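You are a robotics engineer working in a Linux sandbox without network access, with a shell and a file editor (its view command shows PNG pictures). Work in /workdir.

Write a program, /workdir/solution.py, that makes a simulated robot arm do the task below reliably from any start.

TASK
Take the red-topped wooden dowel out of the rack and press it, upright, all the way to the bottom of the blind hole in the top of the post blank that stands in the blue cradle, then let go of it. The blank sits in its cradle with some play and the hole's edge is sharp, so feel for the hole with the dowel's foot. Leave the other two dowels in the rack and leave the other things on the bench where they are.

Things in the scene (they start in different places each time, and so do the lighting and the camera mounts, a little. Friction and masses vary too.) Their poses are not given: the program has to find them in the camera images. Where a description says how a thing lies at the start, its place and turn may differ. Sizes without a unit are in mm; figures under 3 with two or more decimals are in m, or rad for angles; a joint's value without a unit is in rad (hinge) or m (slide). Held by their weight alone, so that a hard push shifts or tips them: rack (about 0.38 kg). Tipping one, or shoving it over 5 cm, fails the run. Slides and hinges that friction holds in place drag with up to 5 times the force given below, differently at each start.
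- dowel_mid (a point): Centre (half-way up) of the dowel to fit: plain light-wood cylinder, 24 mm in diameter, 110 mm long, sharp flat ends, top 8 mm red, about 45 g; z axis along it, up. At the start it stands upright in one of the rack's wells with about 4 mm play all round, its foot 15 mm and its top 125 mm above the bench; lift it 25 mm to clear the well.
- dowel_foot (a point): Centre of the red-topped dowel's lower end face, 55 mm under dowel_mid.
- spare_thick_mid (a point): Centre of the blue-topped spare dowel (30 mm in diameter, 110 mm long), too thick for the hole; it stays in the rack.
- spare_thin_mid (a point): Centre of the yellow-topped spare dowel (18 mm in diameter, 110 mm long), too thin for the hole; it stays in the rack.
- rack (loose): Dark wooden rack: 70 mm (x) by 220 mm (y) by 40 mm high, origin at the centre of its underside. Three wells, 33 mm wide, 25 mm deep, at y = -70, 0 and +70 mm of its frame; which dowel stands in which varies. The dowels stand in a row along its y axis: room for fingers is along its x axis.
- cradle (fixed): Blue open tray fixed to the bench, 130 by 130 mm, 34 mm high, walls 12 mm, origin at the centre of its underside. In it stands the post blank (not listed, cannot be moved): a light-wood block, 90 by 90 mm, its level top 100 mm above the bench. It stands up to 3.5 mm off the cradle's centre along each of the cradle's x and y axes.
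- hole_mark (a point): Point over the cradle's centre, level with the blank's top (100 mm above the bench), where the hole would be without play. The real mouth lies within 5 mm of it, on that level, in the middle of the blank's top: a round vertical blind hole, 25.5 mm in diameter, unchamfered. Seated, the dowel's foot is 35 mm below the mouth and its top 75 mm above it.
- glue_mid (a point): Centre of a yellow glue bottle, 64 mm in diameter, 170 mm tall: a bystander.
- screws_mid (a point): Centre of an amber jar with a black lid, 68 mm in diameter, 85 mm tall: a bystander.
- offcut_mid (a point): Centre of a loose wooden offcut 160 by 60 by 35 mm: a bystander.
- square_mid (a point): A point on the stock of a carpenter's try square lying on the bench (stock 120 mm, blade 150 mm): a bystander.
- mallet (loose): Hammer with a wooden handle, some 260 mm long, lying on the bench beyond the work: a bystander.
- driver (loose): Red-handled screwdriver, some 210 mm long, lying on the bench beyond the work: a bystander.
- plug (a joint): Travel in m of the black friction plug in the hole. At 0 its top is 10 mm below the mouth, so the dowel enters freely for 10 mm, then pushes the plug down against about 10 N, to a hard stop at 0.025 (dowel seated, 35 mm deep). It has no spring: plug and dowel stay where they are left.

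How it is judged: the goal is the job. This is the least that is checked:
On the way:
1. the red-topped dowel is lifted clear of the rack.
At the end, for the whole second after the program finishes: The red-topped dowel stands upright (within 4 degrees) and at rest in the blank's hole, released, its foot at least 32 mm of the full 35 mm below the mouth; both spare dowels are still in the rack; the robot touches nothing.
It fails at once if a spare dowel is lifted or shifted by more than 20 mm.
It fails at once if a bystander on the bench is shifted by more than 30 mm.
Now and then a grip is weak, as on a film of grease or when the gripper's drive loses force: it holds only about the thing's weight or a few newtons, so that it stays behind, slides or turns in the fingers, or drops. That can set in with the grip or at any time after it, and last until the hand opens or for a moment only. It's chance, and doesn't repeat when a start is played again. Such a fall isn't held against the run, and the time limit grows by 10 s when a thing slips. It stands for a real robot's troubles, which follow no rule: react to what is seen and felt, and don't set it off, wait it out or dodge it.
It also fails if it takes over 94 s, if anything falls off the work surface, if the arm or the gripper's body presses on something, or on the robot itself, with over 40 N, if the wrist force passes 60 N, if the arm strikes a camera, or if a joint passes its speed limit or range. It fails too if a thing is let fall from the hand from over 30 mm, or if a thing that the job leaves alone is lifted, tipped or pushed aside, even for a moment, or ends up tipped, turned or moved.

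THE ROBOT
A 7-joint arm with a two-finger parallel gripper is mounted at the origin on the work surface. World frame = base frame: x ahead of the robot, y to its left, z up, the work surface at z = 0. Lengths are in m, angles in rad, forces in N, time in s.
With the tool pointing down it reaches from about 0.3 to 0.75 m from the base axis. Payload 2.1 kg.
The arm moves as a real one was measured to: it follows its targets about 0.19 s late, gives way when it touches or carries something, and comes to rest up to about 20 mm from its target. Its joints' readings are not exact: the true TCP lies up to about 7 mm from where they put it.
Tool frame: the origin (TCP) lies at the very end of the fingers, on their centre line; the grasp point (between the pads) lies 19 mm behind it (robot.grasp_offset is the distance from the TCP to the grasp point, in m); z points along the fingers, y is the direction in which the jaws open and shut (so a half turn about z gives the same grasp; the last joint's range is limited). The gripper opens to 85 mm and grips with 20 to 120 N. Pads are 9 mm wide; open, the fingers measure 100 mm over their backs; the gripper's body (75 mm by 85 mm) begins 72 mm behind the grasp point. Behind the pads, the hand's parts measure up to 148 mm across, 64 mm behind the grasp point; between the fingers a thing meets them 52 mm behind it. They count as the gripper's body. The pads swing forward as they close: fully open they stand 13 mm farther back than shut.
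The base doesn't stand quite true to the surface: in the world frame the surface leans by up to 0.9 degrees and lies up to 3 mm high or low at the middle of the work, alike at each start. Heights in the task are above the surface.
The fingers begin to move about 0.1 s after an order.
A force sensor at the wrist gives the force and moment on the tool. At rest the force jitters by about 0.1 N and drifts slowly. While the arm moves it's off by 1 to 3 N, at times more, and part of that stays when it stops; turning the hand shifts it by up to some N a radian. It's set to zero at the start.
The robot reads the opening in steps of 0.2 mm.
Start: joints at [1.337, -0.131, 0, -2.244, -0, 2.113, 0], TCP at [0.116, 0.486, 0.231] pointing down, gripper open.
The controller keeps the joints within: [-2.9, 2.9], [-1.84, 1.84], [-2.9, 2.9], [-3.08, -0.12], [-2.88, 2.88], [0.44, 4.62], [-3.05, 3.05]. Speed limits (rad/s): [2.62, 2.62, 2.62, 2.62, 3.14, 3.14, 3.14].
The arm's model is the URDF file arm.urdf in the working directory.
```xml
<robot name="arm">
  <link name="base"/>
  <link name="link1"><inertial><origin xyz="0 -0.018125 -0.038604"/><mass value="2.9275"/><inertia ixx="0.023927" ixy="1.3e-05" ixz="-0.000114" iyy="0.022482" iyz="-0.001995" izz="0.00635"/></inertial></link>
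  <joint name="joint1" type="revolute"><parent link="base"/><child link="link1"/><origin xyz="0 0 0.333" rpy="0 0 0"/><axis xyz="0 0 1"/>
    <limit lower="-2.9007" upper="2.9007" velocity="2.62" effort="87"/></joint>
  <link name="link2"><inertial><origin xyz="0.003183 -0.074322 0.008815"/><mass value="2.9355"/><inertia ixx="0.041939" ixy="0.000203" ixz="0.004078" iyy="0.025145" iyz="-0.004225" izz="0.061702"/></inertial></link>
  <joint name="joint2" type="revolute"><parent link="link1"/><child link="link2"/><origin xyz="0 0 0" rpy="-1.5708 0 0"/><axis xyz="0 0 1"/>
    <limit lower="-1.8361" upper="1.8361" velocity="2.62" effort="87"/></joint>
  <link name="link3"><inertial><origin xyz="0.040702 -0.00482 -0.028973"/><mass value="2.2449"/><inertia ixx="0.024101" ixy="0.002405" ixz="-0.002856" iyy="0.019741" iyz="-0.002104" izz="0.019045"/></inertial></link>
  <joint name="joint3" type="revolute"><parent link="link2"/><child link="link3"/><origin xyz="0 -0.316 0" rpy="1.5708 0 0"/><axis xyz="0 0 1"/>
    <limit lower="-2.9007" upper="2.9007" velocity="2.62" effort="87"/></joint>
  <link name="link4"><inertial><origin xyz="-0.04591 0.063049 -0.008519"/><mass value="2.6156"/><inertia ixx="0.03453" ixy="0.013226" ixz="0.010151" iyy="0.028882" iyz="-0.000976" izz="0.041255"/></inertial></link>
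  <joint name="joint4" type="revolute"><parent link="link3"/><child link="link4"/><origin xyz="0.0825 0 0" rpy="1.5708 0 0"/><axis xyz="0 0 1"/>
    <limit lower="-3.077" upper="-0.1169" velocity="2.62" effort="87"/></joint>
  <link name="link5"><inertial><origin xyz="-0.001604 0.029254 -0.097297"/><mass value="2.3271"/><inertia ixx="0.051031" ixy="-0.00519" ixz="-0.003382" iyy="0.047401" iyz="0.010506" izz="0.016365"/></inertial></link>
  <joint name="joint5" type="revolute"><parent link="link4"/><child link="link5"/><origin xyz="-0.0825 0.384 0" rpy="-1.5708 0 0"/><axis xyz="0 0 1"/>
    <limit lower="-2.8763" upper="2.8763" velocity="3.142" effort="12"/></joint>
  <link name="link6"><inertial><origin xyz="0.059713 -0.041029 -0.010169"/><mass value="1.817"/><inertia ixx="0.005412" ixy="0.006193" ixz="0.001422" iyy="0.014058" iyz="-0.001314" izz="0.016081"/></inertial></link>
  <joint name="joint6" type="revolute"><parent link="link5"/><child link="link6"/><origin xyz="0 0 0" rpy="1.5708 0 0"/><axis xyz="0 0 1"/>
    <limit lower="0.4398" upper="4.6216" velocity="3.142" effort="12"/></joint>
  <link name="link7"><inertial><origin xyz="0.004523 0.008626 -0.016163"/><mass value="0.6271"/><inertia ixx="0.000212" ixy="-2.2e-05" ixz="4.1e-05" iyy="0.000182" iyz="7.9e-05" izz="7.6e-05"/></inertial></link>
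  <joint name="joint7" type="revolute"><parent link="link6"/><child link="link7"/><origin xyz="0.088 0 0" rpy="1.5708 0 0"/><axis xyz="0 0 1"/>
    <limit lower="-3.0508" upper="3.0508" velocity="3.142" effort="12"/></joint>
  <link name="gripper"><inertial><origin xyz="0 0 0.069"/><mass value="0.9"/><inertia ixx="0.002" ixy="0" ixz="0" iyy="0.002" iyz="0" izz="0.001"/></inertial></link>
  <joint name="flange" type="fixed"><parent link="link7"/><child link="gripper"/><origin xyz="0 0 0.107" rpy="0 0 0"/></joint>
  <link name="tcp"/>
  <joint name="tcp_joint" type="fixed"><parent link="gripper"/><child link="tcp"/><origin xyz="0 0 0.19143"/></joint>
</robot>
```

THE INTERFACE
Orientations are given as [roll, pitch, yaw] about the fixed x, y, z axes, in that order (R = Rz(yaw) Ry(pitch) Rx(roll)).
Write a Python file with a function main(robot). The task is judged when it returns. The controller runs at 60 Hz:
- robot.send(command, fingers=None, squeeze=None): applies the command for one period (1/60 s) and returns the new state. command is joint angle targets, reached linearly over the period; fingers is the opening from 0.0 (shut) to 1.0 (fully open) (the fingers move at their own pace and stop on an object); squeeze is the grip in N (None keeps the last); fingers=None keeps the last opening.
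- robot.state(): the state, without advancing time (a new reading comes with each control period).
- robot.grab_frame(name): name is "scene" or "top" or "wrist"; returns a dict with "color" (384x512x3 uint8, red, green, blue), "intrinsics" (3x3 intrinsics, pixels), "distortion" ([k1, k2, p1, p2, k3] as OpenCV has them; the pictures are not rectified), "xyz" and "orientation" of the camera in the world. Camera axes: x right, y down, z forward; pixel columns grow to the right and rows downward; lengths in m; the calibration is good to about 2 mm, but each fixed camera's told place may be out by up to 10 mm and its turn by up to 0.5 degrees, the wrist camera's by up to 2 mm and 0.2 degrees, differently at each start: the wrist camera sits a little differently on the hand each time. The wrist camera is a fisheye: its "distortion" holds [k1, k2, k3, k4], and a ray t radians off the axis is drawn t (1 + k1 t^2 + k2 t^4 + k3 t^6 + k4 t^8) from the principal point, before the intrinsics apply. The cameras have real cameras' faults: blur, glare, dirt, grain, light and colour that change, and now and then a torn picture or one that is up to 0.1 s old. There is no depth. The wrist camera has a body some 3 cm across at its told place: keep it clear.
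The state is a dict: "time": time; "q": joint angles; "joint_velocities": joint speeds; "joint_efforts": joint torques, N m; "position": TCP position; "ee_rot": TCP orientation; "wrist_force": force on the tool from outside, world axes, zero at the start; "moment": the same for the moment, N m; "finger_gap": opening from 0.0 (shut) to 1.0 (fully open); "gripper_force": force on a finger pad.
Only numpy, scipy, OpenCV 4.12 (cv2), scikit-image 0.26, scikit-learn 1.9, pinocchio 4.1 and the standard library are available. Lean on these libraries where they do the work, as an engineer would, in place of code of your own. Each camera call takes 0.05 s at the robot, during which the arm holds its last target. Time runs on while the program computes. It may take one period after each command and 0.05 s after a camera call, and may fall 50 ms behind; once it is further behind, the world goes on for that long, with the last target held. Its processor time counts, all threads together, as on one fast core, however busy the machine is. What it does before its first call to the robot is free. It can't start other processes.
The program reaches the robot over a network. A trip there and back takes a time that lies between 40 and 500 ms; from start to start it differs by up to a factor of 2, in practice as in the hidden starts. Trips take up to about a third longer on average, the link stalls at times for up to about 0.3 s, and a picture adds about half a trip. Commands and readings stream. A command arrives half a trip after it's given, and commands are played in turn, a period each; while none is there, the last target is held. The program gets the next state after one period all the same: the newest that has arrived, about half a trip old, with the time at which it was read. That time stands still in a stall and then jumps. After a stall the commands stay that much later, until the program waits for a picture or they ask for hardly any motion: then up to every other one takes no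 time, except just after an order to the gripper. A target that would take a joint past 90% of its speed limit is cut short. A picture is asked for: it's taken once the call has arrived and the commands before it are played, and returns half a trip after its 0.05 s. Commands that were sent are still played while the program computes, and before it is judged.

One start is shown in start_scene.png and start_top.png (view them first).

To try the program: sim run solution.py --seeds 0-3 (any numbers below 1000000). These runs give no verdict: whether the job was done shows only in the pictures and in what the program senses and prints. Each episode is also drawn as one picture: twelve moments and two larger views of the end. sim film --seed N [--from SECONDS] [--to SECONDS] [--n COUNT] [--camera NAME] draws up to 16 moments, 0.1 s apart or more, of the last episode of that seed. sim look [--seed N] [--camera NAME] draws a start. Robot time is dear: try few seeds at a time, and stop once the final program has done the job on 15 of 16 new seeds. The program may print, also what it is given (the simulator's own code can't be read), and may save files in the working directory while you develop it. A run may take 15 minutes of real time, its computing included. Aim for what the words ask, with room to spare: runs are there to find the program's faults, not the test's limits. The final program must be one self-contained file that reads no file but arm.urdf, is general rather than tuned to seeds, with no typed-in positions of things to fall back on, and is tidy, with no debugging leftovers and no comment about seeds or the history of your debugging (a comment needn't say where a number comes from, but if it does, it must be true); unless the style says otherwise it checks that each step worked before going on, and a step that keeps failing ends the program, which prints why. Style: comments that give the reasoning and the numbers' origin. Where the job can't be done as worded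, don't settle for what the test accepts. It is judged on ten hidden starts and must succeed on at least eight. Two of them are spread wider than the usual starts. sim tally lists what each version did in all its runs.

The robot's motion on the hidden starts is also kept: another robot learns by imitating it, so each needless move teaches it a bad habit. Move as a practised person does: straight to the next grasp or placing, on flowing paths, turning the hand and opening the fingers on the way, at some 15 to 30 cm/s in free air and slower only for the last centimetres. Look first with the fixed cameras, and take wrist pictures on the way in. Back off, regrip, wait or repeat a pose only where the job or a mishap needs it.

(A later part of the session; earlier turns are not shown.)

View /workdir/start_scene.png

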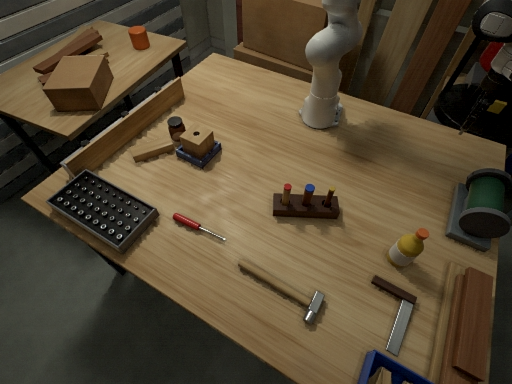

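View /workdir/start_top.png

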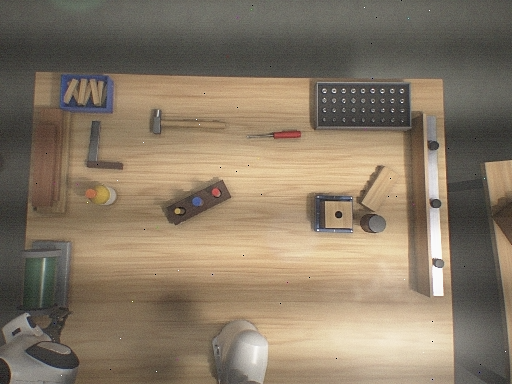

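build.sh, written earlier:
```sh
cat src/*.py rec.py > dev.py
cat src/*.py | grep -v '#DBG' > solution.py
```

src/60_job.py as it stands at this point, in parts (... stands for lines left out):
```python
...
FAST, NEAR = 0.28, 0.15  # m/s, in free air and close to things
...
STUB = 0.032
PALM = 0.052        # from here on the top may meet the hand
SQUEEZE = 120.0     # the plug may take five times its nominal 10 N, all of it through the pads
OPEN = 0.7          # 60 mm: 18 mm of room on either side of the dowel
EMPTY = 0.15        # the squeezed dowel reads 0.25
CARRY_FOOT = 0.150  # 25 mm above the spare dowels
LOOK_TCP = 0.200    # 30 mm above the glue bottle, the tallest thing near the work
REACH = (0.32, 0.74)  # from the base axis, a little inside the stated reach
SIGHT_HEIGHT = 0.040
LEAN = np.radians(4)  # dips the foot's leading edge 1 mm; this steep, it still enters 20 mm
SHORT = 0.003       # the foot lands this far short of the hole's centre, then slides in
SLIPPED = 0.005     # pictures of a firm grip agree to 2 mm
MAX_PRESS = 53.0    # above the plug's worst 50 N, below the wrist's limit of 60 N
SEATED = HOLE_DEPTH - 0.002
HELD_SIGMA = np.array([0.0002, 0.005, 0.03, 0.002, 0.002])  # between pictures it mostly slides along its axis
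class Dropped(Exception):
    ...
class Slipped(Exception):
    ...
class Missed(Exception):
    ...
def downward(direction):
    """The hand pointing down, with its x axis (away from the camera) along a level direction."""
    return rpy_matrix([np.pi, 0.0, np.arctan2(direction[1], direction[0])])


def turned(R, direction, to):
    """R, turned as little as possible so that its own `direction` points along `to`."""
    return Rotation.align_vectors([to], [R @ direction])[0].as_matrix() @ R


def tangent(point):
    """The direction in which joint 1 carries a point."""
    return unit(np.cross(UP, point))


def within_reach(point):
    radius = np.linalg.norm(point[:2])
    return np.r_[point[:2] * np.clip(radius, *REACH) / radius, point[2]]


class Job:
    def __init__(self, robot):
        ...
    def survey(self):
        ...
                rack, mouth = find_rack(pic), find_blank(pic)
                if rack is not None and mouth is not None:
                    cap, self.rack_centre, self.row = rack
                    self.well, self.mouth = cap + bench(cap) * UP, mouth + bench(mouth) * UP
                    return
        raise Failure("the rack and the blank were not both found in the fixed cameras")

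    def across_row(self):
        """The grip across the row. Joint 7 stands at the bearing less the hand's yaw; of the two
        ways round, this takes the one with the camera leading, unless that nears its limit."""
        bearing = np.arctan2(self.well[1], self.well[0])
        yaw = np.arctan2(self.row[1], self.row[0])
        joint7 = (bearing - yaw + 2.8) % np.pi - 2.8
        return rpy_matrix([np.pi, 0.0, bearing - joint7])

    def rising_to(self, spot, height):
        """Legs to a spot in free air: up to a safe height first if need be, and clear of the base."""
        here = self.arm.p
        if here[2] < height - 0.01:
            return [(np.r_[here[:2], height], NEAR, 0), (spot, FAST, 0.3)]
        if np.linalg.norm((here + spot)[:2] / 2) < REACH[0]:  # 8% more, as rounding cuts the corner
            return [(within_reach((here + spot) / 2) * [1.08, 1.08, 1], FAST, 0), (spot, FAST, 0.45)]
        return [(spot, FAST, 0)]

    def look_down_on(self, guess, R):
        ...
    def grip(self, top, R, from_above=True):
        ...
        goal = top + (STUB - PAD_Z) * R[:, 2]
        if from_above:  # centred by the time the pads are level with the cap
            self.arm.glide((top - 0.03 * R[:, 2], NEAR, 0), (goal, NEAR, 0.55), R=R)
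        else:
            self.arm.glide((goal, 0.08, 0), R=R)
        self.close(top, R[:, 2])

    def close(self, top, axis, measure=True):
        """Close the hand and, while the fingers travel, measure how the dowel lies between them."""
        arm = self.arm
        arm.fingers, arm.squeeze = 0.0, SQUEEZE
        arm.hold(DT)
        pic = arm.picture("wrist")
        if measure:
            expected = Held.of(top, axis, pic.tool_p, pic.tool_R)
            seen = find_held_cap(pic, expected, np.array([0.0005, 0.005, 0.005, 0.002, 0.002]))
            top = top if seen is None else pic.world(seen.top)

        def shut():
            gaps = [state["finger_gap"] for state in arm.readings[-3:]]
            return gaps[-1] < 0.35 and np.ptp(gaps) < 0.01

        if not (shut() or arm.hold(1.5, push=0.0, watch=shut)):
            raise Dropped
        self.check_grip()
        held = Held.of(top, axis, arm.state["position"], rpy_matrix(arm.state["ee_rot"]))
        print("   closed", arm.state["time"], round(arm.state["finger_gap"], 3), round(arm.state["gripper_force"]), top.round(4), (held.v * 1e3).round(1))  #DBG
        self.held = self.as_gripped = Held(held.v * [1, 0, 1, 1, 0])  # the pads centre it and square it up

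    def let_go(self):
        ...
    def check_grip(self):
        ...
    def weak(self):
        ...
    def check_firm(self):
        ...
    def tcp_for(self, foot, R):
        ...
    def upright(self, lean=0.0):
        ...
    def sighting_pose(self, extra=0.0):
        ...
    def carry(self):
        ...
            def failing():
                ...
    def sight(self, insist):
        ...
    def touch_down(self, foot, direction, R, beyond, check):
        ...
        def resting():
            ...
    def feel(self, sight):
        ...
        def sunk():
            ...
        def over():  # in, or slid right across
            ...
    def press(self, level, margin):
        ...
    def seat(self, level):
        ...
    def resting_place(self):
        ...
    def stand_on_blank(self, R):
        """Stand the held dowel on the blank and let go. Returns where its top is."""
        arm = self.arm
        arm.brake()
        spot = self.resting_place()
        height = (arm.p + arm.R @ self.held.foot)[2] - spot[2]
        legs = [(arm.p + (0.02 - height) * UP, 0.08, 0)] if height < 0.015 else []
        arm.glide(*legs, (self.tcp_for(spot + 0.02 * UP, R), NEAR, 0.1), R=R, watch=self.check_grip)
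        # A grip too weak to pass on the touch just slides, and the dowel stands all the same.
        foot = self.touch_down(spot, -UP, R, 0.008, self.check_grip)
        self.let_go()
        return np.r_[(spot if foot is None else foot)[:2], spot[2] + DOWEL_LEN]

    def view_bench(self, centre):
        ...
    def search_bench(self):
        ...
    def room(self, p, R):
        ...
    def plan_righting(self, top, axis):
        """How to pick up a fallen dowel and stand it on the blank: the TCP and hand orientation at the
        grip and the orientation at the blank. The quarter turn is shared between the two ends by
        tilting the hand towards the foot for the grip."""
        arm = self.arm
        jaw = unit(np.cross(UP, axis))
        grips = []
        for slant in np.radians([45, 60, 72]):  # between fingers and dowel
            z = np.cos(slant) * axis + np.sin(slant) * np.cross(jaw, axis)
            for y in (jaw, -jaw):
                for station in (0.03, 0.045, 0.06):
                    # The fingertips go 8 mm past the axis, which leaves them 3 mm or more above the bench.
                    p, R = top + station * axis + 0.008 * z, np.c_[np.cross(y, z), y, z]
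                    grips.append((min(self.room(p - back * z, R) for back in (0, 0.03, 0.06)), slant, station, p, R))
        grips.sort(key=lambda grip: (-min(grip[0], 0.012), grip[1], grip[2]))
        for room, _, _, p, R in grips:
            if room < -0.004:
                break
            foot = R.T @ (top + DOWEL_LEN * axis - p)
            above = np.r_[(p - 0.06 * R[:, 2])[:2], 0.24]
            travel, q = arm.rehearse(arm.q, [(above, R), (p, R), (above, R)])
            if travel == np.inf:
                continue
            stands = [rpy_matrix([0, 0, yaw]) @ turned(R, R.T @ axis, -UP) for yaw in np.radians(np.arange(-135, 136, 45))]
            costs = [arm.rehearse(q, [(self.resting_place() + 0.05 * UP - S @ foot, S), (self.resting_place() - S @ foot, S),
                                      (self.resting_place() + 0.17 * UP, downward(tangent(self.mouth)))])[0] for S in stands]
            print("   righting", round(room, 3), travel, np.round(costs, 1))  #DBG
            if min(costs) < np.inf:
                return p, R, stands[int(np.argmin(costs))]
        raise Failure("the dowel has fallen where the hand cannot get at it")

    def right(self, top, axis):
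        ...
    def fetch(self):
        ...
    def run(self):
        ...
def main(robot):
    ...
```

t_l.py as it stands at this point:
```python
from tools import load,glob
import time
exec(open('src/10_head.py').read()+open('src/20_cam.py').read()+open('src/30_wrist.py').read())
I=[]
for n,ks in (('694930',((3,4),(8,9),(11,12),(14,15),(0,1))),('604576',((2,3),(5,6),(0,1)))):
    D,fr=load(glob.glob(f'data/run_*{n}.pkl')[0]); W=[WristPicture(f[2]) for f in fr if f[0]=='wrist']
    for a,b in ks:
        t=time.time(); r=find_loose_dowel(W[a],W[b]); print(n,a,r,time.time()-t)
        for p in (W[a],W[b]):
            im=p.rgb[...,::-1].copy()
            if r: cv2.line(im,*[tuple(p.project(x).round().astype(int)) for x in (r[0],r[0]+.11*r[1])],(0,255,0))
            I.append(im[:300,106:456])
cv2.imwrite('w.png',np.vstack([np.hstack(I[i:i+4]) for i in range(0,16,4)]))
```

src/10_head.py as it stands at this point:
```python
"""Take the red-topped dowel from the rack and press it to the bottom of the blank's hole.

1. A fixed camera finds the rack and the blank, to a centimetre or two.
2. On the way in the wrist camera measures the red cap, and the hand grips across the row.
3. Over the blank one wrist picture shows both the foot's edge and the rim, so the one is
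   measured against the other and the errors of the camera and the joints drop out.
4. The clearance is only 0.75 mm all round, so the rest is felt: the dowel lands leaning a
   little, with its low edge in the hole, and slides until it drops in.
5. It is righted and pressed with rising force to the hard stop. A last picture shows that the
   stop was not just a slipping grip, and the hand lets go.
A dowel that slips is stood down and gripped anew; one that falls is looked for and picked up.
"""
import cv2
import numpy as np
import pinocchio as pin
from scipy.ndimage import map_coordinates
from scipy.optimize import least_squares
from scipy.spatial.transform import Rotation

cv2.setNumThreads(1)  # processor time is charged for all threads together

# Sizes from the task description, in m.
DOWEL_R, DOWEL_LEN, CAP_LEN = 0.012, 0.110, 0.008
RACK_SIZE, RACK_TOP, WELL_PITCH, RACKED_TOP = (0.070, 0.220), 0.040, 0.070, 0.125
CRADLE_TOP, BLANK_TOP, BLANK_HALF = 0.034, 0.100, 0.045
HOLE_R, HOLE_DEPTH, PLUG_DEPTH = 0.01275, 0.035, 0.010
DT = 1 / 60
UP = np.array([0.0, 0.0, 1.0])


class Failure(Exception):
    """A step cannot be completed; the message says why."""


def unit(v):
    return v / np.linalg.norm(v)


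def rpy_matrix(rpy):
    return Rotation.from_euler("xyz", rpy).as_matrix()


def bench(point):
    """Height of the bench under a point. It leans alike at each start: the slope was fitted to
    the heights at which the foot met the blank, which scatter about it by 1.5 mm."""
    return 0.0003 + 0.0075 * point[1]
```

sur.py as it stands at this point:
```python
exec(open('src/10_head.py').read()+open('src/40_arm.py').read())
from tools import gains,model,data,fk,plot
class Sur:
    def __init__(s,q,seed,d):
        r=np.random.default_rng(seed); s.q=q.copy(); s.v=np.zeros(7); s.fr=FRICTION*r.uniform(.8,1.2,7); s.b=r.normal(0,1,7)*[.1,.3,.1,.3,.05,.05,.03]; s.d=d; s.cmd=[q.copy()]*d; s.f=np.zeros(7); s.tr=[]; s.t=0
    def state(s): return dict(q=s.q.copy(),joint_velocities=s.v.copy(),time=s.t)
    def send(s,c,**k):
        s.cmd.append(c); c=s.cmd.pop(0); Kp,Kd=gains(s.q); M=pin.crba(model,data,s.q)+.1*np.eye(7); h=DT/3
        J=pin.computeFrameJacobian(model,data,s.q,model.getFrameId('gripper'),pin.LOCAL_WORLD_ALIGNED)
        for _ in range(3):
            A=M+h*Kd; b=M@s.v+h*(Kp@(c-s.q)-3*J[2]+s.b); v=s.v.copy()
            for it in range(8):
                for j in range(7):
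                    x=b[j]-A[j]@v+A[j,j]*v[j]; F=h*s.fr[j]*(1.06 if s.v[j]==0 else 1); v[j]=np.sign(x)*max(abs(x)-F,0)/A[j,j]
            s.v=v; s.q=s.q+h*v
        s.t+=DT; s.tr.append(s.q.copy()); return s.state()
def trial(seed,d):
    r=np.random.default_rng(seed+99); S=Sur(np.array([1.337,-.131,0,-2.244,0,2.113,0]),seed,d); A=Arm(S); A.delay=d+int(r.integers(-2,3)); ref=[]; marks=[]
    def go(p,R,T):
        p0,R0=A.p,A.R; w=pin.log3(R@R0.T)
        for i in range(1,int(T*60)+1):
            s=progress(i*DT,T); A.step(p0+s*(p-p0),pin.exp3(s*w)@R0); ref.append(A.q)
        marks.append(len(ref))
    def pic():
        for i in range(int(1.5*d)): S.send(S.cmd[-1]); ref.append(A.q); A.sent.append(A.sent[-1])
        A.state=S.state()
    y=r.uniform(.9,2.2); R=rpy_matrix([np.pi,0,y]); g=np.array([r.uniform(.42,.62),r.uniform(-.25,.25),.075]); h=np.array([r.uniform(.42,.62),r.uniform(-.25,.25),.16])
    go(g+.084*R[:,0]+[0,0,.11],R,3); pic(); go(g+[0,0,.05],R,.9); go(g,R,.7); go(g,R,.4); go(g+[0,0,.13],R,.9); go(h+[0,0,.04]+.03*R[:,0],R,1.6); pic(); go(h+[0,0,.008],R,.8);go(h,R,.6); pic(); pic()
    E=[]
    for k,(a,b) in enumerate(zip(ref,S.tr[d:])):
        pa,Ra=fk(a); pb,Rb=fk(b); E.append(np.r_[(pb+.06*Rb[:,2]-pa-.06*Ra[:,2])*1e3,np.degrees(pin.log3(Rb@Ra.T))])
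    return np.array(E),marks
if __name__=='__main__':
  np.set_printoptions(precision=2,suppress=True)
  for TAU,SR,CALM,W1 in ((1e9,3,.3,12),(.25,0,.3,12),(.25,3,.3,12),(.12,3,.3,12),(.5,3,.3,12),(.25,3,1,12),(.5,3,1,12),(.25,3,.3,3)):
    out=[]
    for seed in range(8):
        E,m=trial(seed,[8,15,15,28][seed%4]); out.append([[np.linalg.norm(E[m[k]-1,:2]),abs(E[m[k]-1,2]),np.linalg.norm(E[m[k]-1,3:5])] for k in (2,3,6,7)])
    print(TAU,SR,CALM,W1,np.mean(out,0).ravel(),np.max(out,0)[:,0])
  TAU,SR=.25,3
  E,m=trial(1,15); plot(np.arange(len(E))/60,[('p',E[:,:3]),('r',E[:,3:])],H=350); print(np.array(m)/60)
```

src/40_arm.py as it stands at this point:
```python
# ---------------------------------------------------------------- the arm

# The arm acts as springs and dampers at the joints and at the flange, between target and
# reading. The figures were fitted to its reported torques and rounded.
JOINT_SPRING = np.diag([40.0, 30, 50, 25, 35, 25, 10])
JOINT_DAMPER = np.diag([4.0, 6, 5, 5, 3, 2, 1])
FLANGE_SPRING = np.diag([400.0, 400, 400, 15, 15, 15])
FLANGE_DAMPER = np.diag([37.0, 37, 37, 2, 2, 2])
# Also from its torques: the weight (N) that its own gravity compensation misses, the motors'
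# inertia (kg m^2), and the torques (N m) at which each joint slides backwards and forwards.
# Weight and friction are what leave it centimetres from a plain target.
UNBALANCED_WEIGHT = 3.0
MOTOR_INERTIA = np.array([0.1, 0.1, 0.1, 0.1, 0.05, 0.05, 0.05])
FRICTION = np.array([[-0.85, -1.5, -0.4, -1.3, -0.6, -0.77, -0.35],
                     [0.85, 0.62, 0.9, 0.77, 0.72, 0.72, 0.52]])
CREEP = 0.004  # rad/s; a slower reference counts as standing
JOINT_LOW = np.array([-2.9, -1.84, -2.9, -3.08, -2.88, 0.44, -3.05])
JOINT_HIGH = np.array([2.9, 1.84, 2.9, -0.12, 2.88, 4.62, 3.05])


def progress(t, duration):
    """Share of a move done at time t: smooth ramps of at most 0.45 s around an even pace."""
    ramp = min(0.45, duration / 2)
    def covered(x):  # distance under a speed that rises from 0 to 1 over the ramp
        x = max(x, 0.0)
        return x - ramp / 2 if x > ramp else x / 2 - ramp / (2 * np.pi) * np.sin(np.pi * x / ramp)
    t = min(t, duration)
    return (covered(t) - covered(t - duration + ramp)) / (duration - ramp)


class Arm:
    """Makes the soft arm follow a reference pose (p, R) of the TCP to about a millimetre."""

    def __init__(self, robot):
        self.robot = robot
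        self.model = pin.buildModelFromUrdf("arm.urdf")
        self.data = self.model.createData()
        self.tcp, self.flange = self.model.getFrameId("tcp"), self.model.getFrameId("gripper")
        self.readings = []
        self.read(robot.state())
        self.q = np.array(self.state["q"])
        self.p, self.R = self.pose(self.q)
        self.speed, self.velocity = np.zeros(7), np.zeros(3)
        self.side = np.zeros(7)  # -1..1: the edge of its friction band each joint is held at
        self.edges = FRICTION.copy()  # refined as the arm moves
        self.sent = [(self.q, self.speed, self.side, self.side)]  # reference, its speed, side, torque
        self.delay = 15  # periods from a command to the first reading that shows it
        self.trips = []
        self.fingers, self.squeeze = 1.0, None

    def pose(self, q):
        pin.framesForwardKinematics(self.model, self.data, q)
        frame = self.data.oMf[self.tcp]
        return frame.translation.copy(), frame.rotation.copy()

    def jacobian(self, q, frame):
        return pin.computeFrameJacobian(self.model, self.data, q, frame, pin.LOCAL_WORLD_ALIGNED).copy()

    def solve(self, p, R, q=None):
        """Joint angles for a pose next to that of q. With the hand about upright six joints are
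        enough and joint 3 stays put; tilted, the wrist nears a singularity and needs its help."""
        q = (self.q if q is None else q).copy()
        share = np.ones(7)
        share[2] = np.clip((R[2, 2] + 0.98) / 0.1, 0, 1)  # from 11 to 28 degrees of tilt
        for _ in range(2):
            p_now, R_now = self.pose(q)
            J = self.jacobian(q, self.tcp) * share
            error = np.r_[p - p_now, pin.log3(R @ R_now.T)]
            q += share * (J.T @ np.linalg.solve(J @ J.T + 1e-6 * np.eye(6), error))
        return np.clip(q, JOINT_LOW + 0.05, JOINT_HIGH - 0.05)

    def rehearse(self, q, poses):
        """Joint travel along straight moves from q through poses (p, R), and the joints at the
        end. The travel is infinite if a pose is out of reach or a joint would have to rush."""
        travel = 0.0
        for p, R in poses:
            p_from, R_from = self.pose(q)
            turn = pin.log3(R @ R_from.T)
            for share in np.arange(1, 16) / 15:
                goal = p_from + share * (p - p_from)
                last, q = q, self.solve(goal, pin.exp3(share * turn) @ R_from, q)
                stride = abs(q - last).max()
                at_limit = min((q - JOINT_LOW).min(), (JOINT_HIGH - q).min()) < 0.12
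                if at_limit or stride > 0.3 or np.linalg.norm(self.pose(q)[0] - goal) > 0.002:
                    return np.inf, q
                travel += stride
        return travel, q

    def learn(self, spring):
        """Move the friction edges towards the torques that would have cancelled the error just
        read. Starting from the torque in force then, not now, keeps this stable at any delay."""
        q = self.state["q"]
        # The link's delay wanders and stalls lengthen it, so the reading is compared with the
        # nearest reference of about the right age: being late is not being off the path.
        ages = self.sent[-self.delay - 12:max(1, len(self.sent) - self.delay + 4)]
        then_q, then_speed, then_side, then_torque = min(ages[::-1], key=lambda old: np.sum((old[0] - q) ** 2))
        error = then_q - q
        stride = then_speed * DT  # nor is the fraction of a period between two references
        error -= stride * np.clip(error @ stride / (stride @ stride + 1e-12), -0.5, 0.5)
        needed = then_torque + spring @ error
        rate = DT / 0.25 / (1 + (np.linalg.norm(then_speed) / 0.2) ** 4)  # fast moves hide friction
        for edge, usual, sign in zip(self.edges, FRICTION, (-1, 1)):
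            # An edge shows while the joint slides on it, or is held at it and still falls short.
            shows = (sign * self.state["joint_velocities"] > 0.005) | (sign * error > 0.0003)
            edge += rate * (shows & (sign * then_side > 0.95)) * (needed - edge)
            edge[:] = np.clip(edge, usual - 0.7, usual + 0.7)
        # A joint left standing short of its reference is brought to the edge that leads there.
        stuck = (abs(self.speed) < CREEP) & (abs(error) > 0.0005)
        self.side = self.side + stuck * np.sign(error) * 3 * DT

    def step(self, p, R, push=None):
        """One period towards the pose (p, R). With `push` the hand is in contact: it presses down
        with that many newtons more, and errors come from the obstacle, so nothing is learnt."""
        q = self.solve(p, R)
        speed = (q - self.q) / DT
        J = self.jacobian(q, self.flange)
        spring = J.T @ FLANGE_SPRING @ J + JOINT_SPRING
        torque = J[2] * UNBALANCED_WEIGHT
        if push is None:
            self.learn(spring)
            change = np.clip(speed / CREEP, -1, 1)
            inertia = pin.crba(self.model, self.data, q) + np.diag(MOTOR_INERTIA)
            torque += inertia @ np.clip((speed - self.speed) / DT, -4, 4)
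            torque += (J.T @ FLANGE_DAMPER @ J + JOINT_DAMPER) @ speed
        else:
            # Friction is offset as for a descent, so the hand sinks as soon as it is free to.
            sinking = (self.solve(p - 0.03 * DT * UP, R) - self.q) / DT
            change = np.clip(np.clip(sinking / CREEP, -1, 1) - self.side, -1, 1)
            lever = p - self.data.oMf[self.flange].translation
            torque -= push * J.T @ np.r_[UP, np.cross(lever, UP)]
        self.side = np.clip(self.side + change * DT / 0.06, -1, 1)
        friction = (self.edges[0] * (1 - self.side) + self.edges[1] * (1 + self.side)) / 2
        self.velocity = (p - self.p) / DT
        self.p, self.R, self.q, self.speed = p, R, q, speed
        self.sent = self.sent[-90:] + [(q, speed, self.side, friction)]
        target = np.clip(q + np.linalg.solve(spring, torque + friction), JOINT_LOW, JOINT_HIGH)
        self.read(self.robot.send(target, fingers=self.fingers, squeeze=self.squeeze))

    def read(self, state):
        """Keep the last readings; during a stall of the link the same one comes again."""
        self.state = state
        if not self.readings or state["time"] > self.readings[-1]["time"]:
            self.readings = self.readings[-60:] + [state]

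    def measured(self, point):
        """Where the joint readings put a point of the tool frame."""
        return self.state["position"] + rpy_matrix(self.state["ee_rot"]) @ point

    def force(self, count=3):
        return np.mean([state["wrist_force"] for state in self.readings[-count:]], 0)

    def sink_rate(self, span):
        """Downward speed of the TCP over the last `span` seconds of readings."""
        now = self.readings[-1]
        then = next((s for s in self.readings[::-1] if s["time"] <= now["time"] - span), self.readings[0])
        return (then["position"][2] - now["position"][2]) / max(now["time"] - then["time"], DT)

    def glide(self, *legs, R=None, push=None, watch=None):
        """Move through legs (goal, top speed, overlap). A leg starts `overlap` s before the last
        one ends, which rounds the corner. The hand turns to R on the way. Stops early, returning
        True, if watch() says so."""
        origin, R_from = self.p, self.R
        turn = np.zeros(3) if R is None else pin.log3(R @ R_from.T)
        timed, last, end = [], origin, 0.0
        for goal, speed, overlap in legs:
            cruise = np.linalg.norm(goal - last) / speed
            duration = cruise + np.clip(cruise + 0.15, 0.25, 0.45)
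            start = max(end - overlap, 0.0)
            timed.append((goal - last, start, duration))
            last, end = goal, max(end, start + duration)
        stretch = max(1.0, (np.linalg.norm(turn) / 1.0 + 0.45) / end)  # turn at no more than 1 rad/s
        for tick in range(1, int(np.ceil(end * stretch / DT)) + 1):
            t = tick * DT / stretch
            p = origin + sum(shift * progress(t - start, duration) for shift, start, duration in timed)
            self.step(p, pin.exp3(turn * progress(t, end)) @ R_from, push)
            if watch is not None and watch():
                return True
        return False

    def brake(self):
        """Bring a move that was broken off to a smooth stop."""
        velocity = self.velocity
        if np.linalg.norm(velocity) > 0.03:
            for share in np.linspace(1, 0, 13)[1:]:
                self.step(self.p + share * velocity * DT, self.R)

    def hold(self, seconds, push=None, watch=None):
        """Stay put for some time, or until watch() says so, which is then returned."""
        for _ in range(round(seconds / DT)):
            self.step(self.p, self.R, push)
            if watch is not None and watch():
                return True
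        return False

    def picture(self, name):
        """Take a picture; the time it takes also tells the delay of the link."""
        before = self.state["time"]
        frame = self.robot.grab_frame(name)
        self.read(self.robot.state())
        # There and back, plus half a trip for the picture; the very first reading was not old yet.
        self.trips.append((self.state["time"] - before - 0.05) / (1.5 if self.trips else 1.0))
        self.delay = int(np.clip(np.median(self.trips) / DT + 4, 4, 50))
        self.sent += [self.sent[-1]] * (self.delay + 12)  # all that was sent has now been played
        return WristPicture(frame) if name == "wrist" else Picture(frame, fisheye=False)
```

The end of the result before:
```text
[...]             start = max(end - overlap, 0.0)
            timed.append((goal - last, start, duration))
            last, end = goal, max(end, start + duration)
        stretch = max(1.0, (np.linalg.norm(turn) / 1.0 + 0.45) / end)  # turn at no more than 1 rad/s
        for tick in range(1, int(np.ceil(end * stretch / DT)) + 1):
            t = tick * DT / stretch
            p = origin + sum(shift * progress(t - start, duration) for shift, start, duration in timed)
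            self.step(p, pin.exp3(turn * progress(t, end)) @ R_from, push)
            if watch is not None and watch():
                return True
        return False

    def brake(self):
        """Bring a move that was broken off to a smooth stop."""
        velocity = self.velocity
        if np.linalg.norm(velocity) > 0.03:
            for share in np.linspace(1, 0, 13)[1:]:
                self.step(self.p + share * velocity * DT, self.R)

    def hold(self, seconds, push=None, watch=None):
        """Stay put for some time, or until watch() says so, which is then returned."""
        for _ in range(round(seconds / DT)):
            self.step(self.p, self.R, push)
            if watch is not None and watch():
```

```bash
cd /workdir; python3 - <<'E'
import re
def rep(s,a,b):
    assert a in s,a
    return s.replace(a,b)
s=open('src/60_job.py').read()
s=rep(s,'''def tangent(point):
    """The direction in which joint 1 carries a point."""
    return unit(np.cross(UP, point))


''','')
s=s.replace("tangent(","self.tangent(")
a=s.index('    def across_row'); b=s.index('    def rising_to')
s=s[:a]+'''    def wrist_turn(self):
        """Joint 7 for the grip across the row: the bearing less the hand's yaw. Of the two ways
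        round, this takes the one with the camera leading, unless that nears the joint's limit."""
        return (bearing(self.well) - bearing(self.row) + 2.9) % np.pi - 2.9

    def across_row(self):
        return rpy_matrix([np.pi, 0.0, bearing(self.well) - self.wrist_turn()])

    def tangent(self, point):
        """Along the circle about the base, in the sense that needs less turning from that grip."""
        return unit(np.cross(UP, point)) * (1 if self.wrist_turn() < 0 else -1)

'''+s[b:]
s=rep(s,"np.arctan2(direction[1], direction[0])","bearing(direction)")
s=rep(s,'''            self.grip(np.r_[foot[:2], level - depth + DOWEL_LEN], downward(self.tangent(self.mouth)), from_above=False)''','''            self.regrip(np.r_[foot[:2], level - depth + DOWEL_LEN])''')
s=rep(s,"self.grip(self.stand_on_blank(self.upright()), downward(self.tangent(self.mouth)), from_above=False)","self.regrip(self.stand_on_blank(self.upright()))")
a=s.index('    def grip('); b=s.index('    def close(')
s=s[:a]+'''    def grip(self, top, R):
        """Come down on the dowel whose top is at `top` and whose axis lies along the tool's z.
        The hand is centred by the time the pads are level with the cap."""
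        axis = R[:, 2]
        self.arm.glide((top - 0.03 * axis, NEAR, 0), (top + (STUB - PAD_Z) * axis, NEAR, 0.55), R=R)
        self.close(top, axis)

    def regrip(self, top):
        """Take a new grip on the dowel that stands between the open fingers at the blank."""
        self.arm.glide((top - (STUB - PAD_Z) * UP, 0.08, 0), R=downward(self.tangent(self.mouth)))
        self.close(top, -UP)

'''+s[b:]
s=rep(s,'''            costs = [arm.rehearse(q, [(self.resting_place() + 0.05 * UP - S @ foot, S), (self.resting_place() - S @ foot, S),
                                      (self.resting_place() + 0.17 * UP, downward(self.tangent(self.mouth)))])[0] for S in stands]
''','''            spot = self.resting_place()
            after = (spot + 0.17 * UP, downward(self.tangent(spot)))
            costs = [arm.rehearse(q, [(spot + 0.05 * UP - S @ foot, S), (spot - S @ foot, S), after])[0] for S in stands]
''')
open('src/60_job.py','w').write(s)
s=open('src/10_head.py').read()
s=rep(s,"def rpy_matrix",'''def bearing(v):
    return np.arctan2(v[1], v[0])


def rpy_matrix''')
open('src/10_head.py','w').write(s)
s=open('src/40_arm.py').read()
s=rep(s,'''        timed, last''','''        if abs(turn[2]) > 1.5 and abs(self.q[6] + bearing(legs[-1][0]) - bearing(origin) - turn[2]) > 3.2:
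            turn -= 2 * np.pi * unit(turn)  # the short way round would run joint 7 into its limit
        timed, last''')
open('src/40_arm.py','w').write(s)
E
sh build.sh; sed 's/+ 2.9) % np.pi - 2.9/+ .1) % np.pi - .1/' dev.py > fault.py; sim run fault.py --seeds 23 | grep -v picture:
```

```text
seed 23: ran (18.2 s, 0.28 s of it while the program computed)
  peaks (forces smoothed over 0.04 s; joint_speed as a share of its limit): {'wrist_N': 26.59, 'joint_speed': 0.43}
  printed:
       cap 0.92 60 [ 0.6664 -0.134   0.0126]
       heldcap [20, 19] [-1.  -1.8 32.6 -2.   0.7]
       closed 6.7083 0.247 117 [ 0.6675 -0.1328  0.1253] [-1.1 -1.4 32.1 -3.   1.8]
       heldcap [16, 18] [-0.9 -0.3 32.  -3.7  0.1]
       mouth 106.7 29 [0.4791 0.2264 0.102 ]
       foot 18 18 8.0 [-0.7 -0.4 31.7 -3.8 -2.1]
       touch 11.875 [0.47896861 0.22813295 0.09279876] [0.47914816 0.22635172 0.10200998] [-0.2  1.8 -9.2]
       pressed 14.95 35.9 21.1 24.0 12.487524794216586 True False
       heldcap [14, 18] [-0.7 -0.4 31.7 -3.9 -2. ]
       depth 35.7 -0.0 True
    let go with the foot about 35.7 mm below the mouth
    done: the dowel is seated and released
    data/run_1799220921048569495.pkl
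1 run
```

```bash
cd /workdir; grep -n -i 'seed\|DBG\|debug' solution.py; sim run solution.py --seeds 1000-1007
```

```text
seed 1000: ran (15.84 s, 0.17 s of it while the program computed)
  peaks (forces smoothed over 0.04 s; joint_speed as a share of its limit): {'wrist_N': 25.81, 'joint_speed': 0.33}
  printed:
    let go with the foot about 35.1 mm below the mouth
    done: the dowel is seated and released
seed 1001: ran (18.37 s, 0.26 s of it while the program computed)
  peaks (forces smoothed over 0.04 s; joint_speed as a share of its limit): {'wrist_N': 25.6, 'joint_speed': 0.35}
  printed:
    let go with the foot about 35.1 mm below the mouth
    done: the dowel is seated and released
seed 1002: ran (16.52 s, 0.18 s of it while the program computed)
  peaks (forces smoothed over 0.04 s; joint_speed as a share of its limit): {'wrist_N': 26.22, 'joint_speed': 0.42}
  printed:
    let go with the foot about 35.3 mm below the mouth
    done: the dowel is seated and released
seed 1003: ran (16.27 s, 0.2 s of it while the program computed)
  peaks (forces smoothed over 0.04 s; joint_speed as a share of its limit): {'wrist_N': 28.32, 'joint_speed': 0.37}
  printed:
    let go with the foot about 34.8 mm below the mouth
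    done: the dowel is seated and released
seed 1004: ran (17.49 s, 0.22 s of it while the program computed)
  peaks (forces smoothed over 0.04 s; joint_speed as a share of its limit): {'wrist_N': 26.94, 'joint_speed': 0.35}
  printed:
    the grip has gone weak; putting the dowel back to take a new one
    let go with the foot about 34.9 mm below the mouth
    done: the dowel is seated and released
seed 1005: ran (17.57 s, 0.15 s of it while the program computed)
  peaks (forces smoothed over 0.04 s; joint_speed as a share of its limit): {'wrist_N': 27.17, 'joint_speed': 0.31}
  printed:
    let go with the foot about 35.7 mm below the mouth
    done: the dowel is seated and released
seed 1006: ran (14.9 s, 0.28 s of it while the program computed)
  peaks (forces smoothed over 0.04 s; joint_speed as a share of its limit): {'wrist_N': 24.04, 'joint_speed': 0.31}
  printed:
    let go with the foot about 35.2 mm below the mouth
    done: the dowel is seated and released
seed 1007: ran (15.19 s, 0.28 s of it while the program computed)
  peaks (forces smoothed over 0.04 s; joint_speed as a share of its limit): {'wrist_N': 29.06, 'joint_speed': 0.32}
  printed:
    let go with the foot about 35.4 mm below the mouth
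    done: the dowel is seated and released
seed 1000 drawn, picture: /workdir/pics/film_38_1000.png
seed 1001 drawn, picture: /workdir/pics/film_38_1001.png
seed 1002 drawn, picture: /workdir/pics/film_38_1002.png
seed 1003 drawn, picture: /workdir/pics/film_38_1003.png
seed 1004 drawn, picture: /workdir/pics/film_38_1004.png
seed 1005 drawn, picture: /workdir/pics/film_38_1005.png
seed 1006 drawn, picture: /workdir/pics/film_38_1006.png
seed 1007 drawn, picture: /workdir/pics/film_38_1007.png
8 run
```

```bash
cd /workdir; sim run solution.py --seeds 1008-1015 | grep -v picture:; python3 -c "
import cv2,glob,numpy as np
I=[]
for s in range(1000,1016):
    im=cv2.imread(sorted(glob.glob(f'pics/film_*_{s}.png'))[-1]); I.append(cv2.resize(im[675:],(640,240),interpolation=cv2.INTER_AREA))
I+=[I[0]*0]*2
cv2.imwrite('m.png',np.vstack([np.hstack(I[i:i+3]) for i in range(0,18,3)]))"
```

View /workdir/m.png

```text
seed 1008: ran (14.57 s, 0.25 s of it while the program computed)
  peaks (forces smoothed over 0.04 s; joint_speed as a share of its limit): {'wrist_N': 23.83, 'joint_speed': 0.32}
  printed:
    let go with the foot about 35.6 mm below the mouth
    done: the dowel is seated and released
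seed 1009: ran (18.69 s, 0.25 s of it while the program computed)
  peaks (forces smoothed over 0.04 s; joint_speed as a share of its limit): {'wrist_N': 25.44, 'joint_speed': 0.28}
  printed:
    the grip has slipped; standing the dowel on the blank to take a new one
    let go with the foot about 34.6 mm below the mouth
    done: the dowel is seated and released
seed 1010: ran (14.32 s, 0.23 s of it while the program computed)
  peaks (forces smoothed over 0.04 s; joint_speed as a share of its limit): {'wrist_N': 23.24, 'joint_speed': 0.25}
  printed:
    let go with the foot about 35.5 mm below the mouth
    done: the dowel is seated and released
seed 1011: ran (14.18 s, 0.28 s of it while the program computed)
  peaks (forces smoothed over 0.04 s; joint_speed as a share of its limit): {'wrist_N': 26.62, 'joint_speed': 0.44}
  printed:
    let go with the foot about 35.4 mm below the mouth
    done: the dowel is seated and released
seed 1012: ran (16.85 s, 0.23 s of it while the program computed)
  peaks (forces smoothed over 0.04 s; joint_speed as a share of its limit): {'wrist_N': 25.15, 'joint_speed': 0.3}
  printed:
    the grip has gone weak; putting the dowel back to take a new one
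    let go with the foot about 35.2 mm below the mouth
    done: the dowel is seated and released
seed 1013: ran (15.02 s, 0.2 s of it while the program computed)
  peaks (forces smoothed over 0.04 s; joint_speed as a share of its limit): {'wrist_N': 26.22, 'joint_speed': 0.34}
  printed:
    let go with the foot about 35.1 mm below the mouth
    done: the dowel is seated and released
seed 1014: ran (16.17 s, 0.19 s of it while the program computed)
  peaks (forces smoothed over 0.04 s; joint_speed as a share of its limit): {'wrist_N': 26.61, 'joint_speed': 0.42}
  printed:
    let go with the foot about 34.8 mm below the mouth
    done: the dowel is seated and released
seed 1015: ran (16.69 s, 0.23 s of it while the program computed)
  peaks (forces smoothed over 0.04 s; joint_speed as a share of its limit): {'wrist_N': 24.26, 'joint_speed': 0.25}
  printed:
    let go with the foot about 36.2 mm below the mouth
    done: the dowel is seated and released
8 run
```

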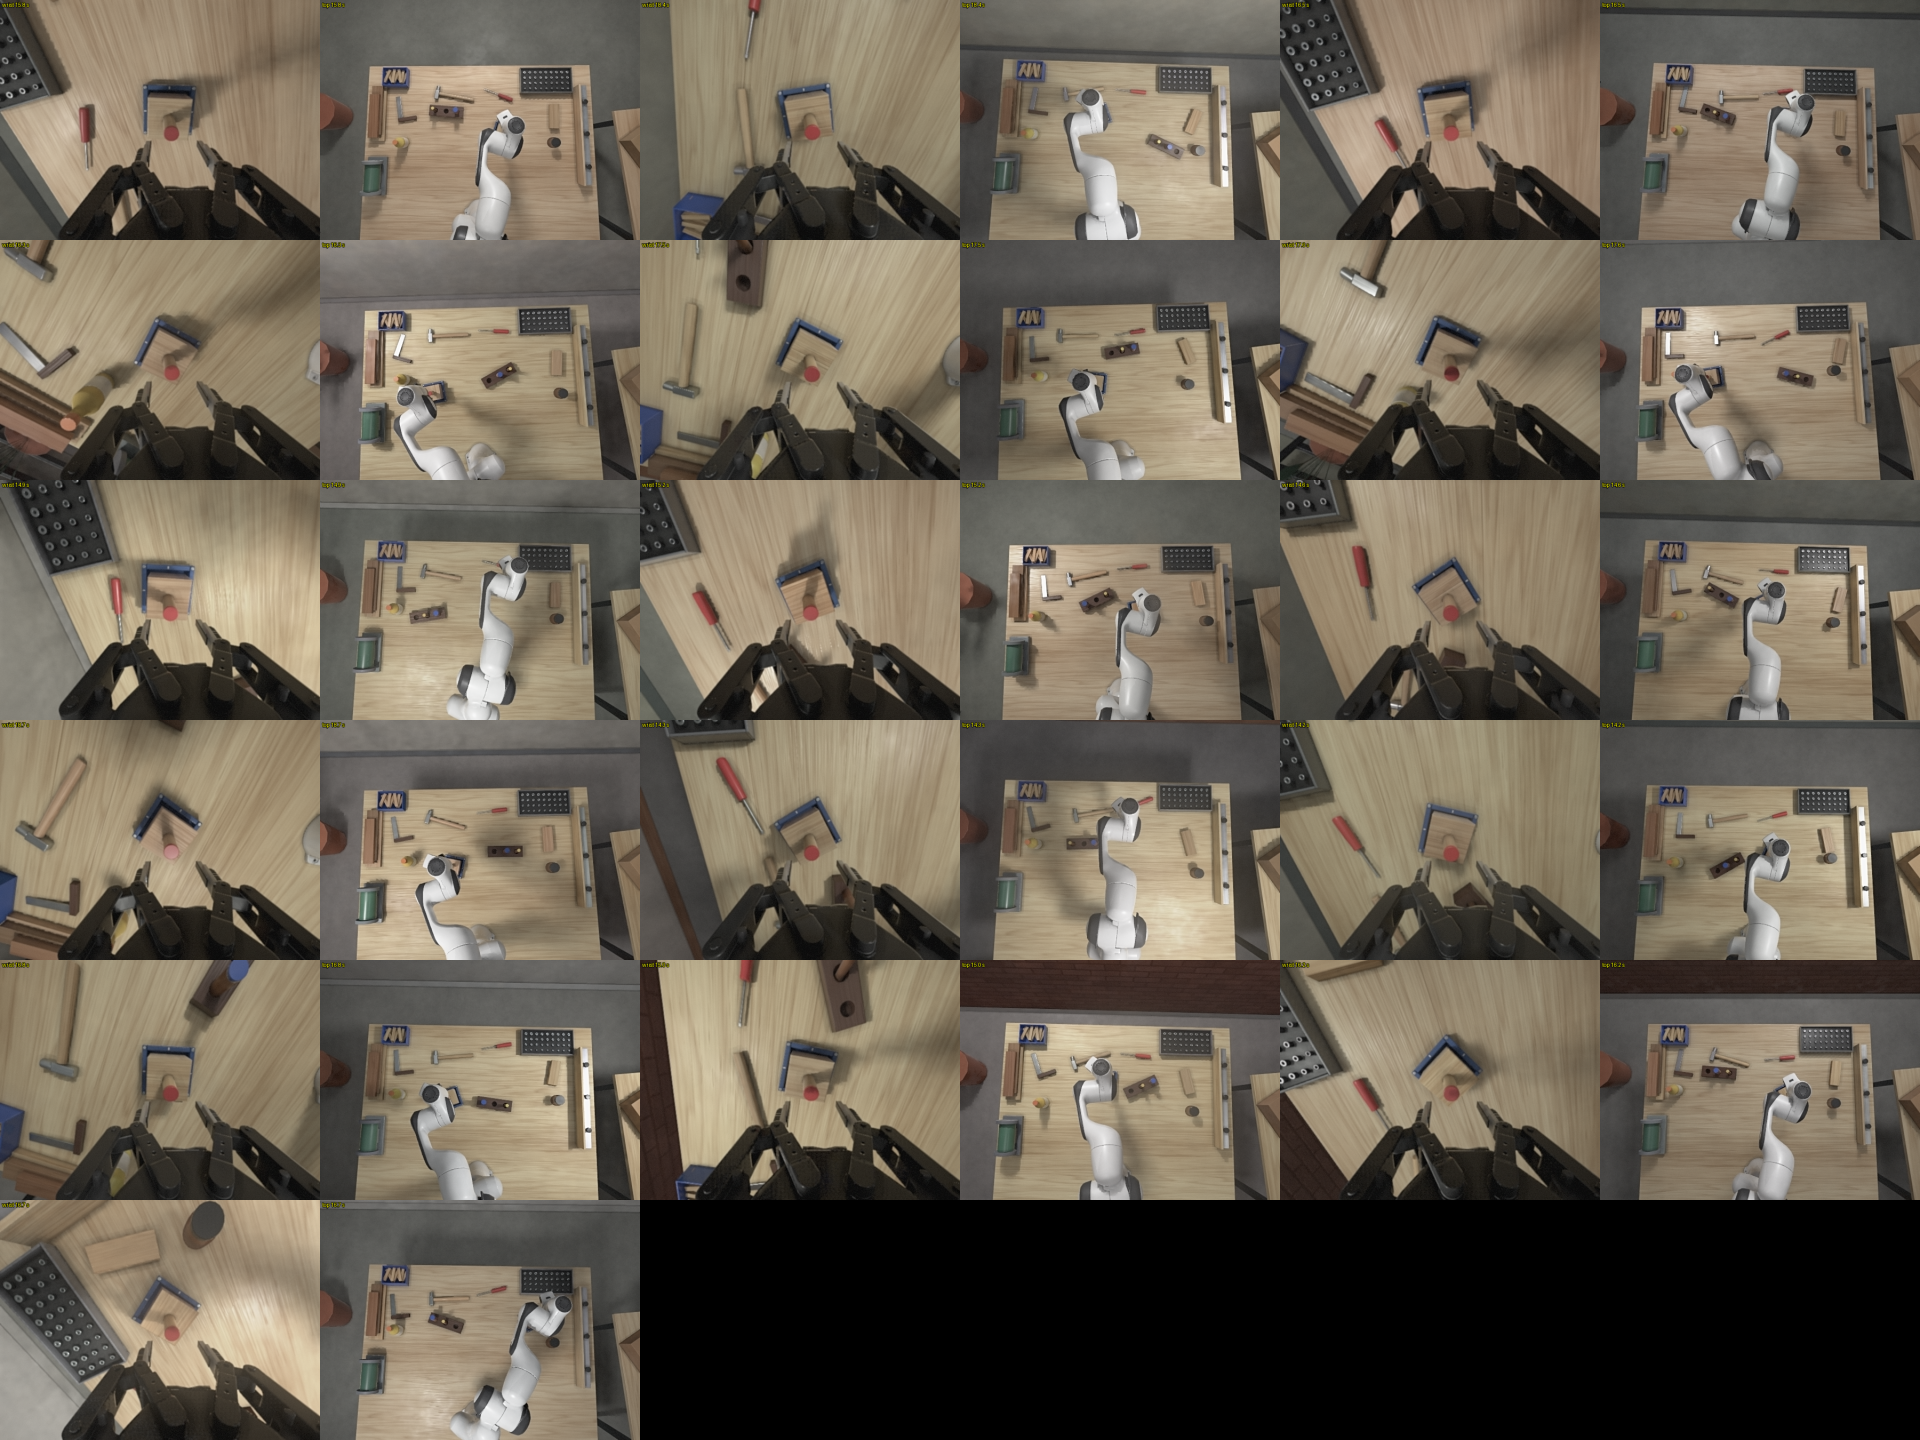

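View /workdir/pics/film_38_1003.png

```bash
cd /workdir; sim tally | tail -30; mkdir -p dev_files; mv a.py p1.py p2.py probe*.py t_*.py pl.py wp.py wf.py sur.py tools.py rec.py replay.py dev.py fault.* build.sh src data looks m.png w.png t.png dev_files/; rm -rf __pycache__; ls; wc -l solution.py
```

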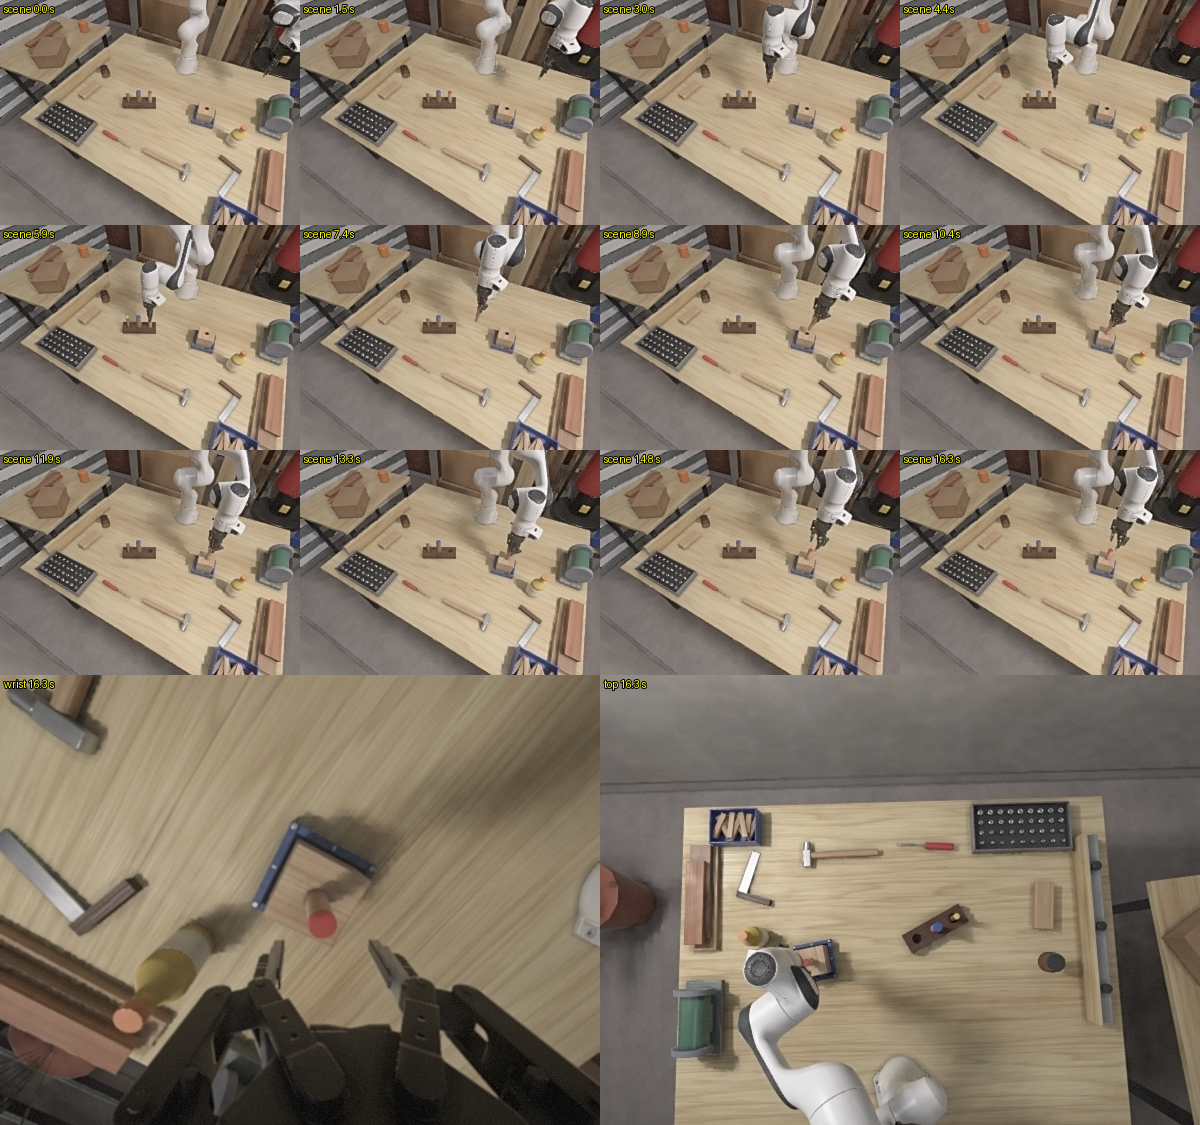

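```text
versions 1-8: 19 runs
version 9, fault.py: 1 runs, on seeds 14; peak wrist force 22 N, highest fall 0 mm, largest shift of a thing to be left alone 0 mm
version 10, fault.py: 1 runs, on seeds 15; peak wrist force 13 N, highest fall 0 mm, largest shift of a thing to be left alone 0 mm
version 11, fault.py: 1 runs, on seeds 16; peak wrist force 25 N, highest fall 0 mm, largest shift of a thing to be left alone 0 mm
version 12, fault.py: 1 runs, on seeds 17; peak wrist force 28 N, highest fall 0 mm, largest shift of a thing to be left alone 0 mm
version 13, fault.py: 1 runs, on seeds 18; peak wrist force 3 N, highest fall 0 mm, largest shift of a thing to be left alone 0 mm
version 14, fault.py: 1 runs, on seeds 19; peak wrist force 53 N, highest fall 0 mm, largest shift of a thing to be left alone 0 mm
version 15, fault.py: 1 runs, on seeds 20; peak wrist force 25 N, highest fall 103 mm, largest shift of a thing to be left alone 0 mm
version 16, fault.py: 1 runs, on seeds 18; peak wrist force 23 N, highest fall 0 mm, largest shift of a thing to be left alone 0 mm
version 17, fault.py: 1 runs, on seeds 21; peak wrist force 26 N, highest fall 0 mm, largest shift of a thing to be left alone 0 mm
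version 18, fault.py: 1 runs, on seeds 22; peak wrist force 26 N, highest fall 0 mm, largest shift of a thing to be left alone 0 mm
version 19, fault.py: 1 runs, on seeds 23; peak wrist force 27 N, highest fall 0 mm, largest shift of a thing to be left alone 0 mm
version 20, solution.py as it stands: 16 runs, on seeds 1000-1015; peak wrist force 29 N, highest fall 0 mm, largest shift of a thing to be left alone 0 mm
arm.urdf
dev_files
pics
solution.py
start_scene.png
start_top.png
1204 solution.py
```

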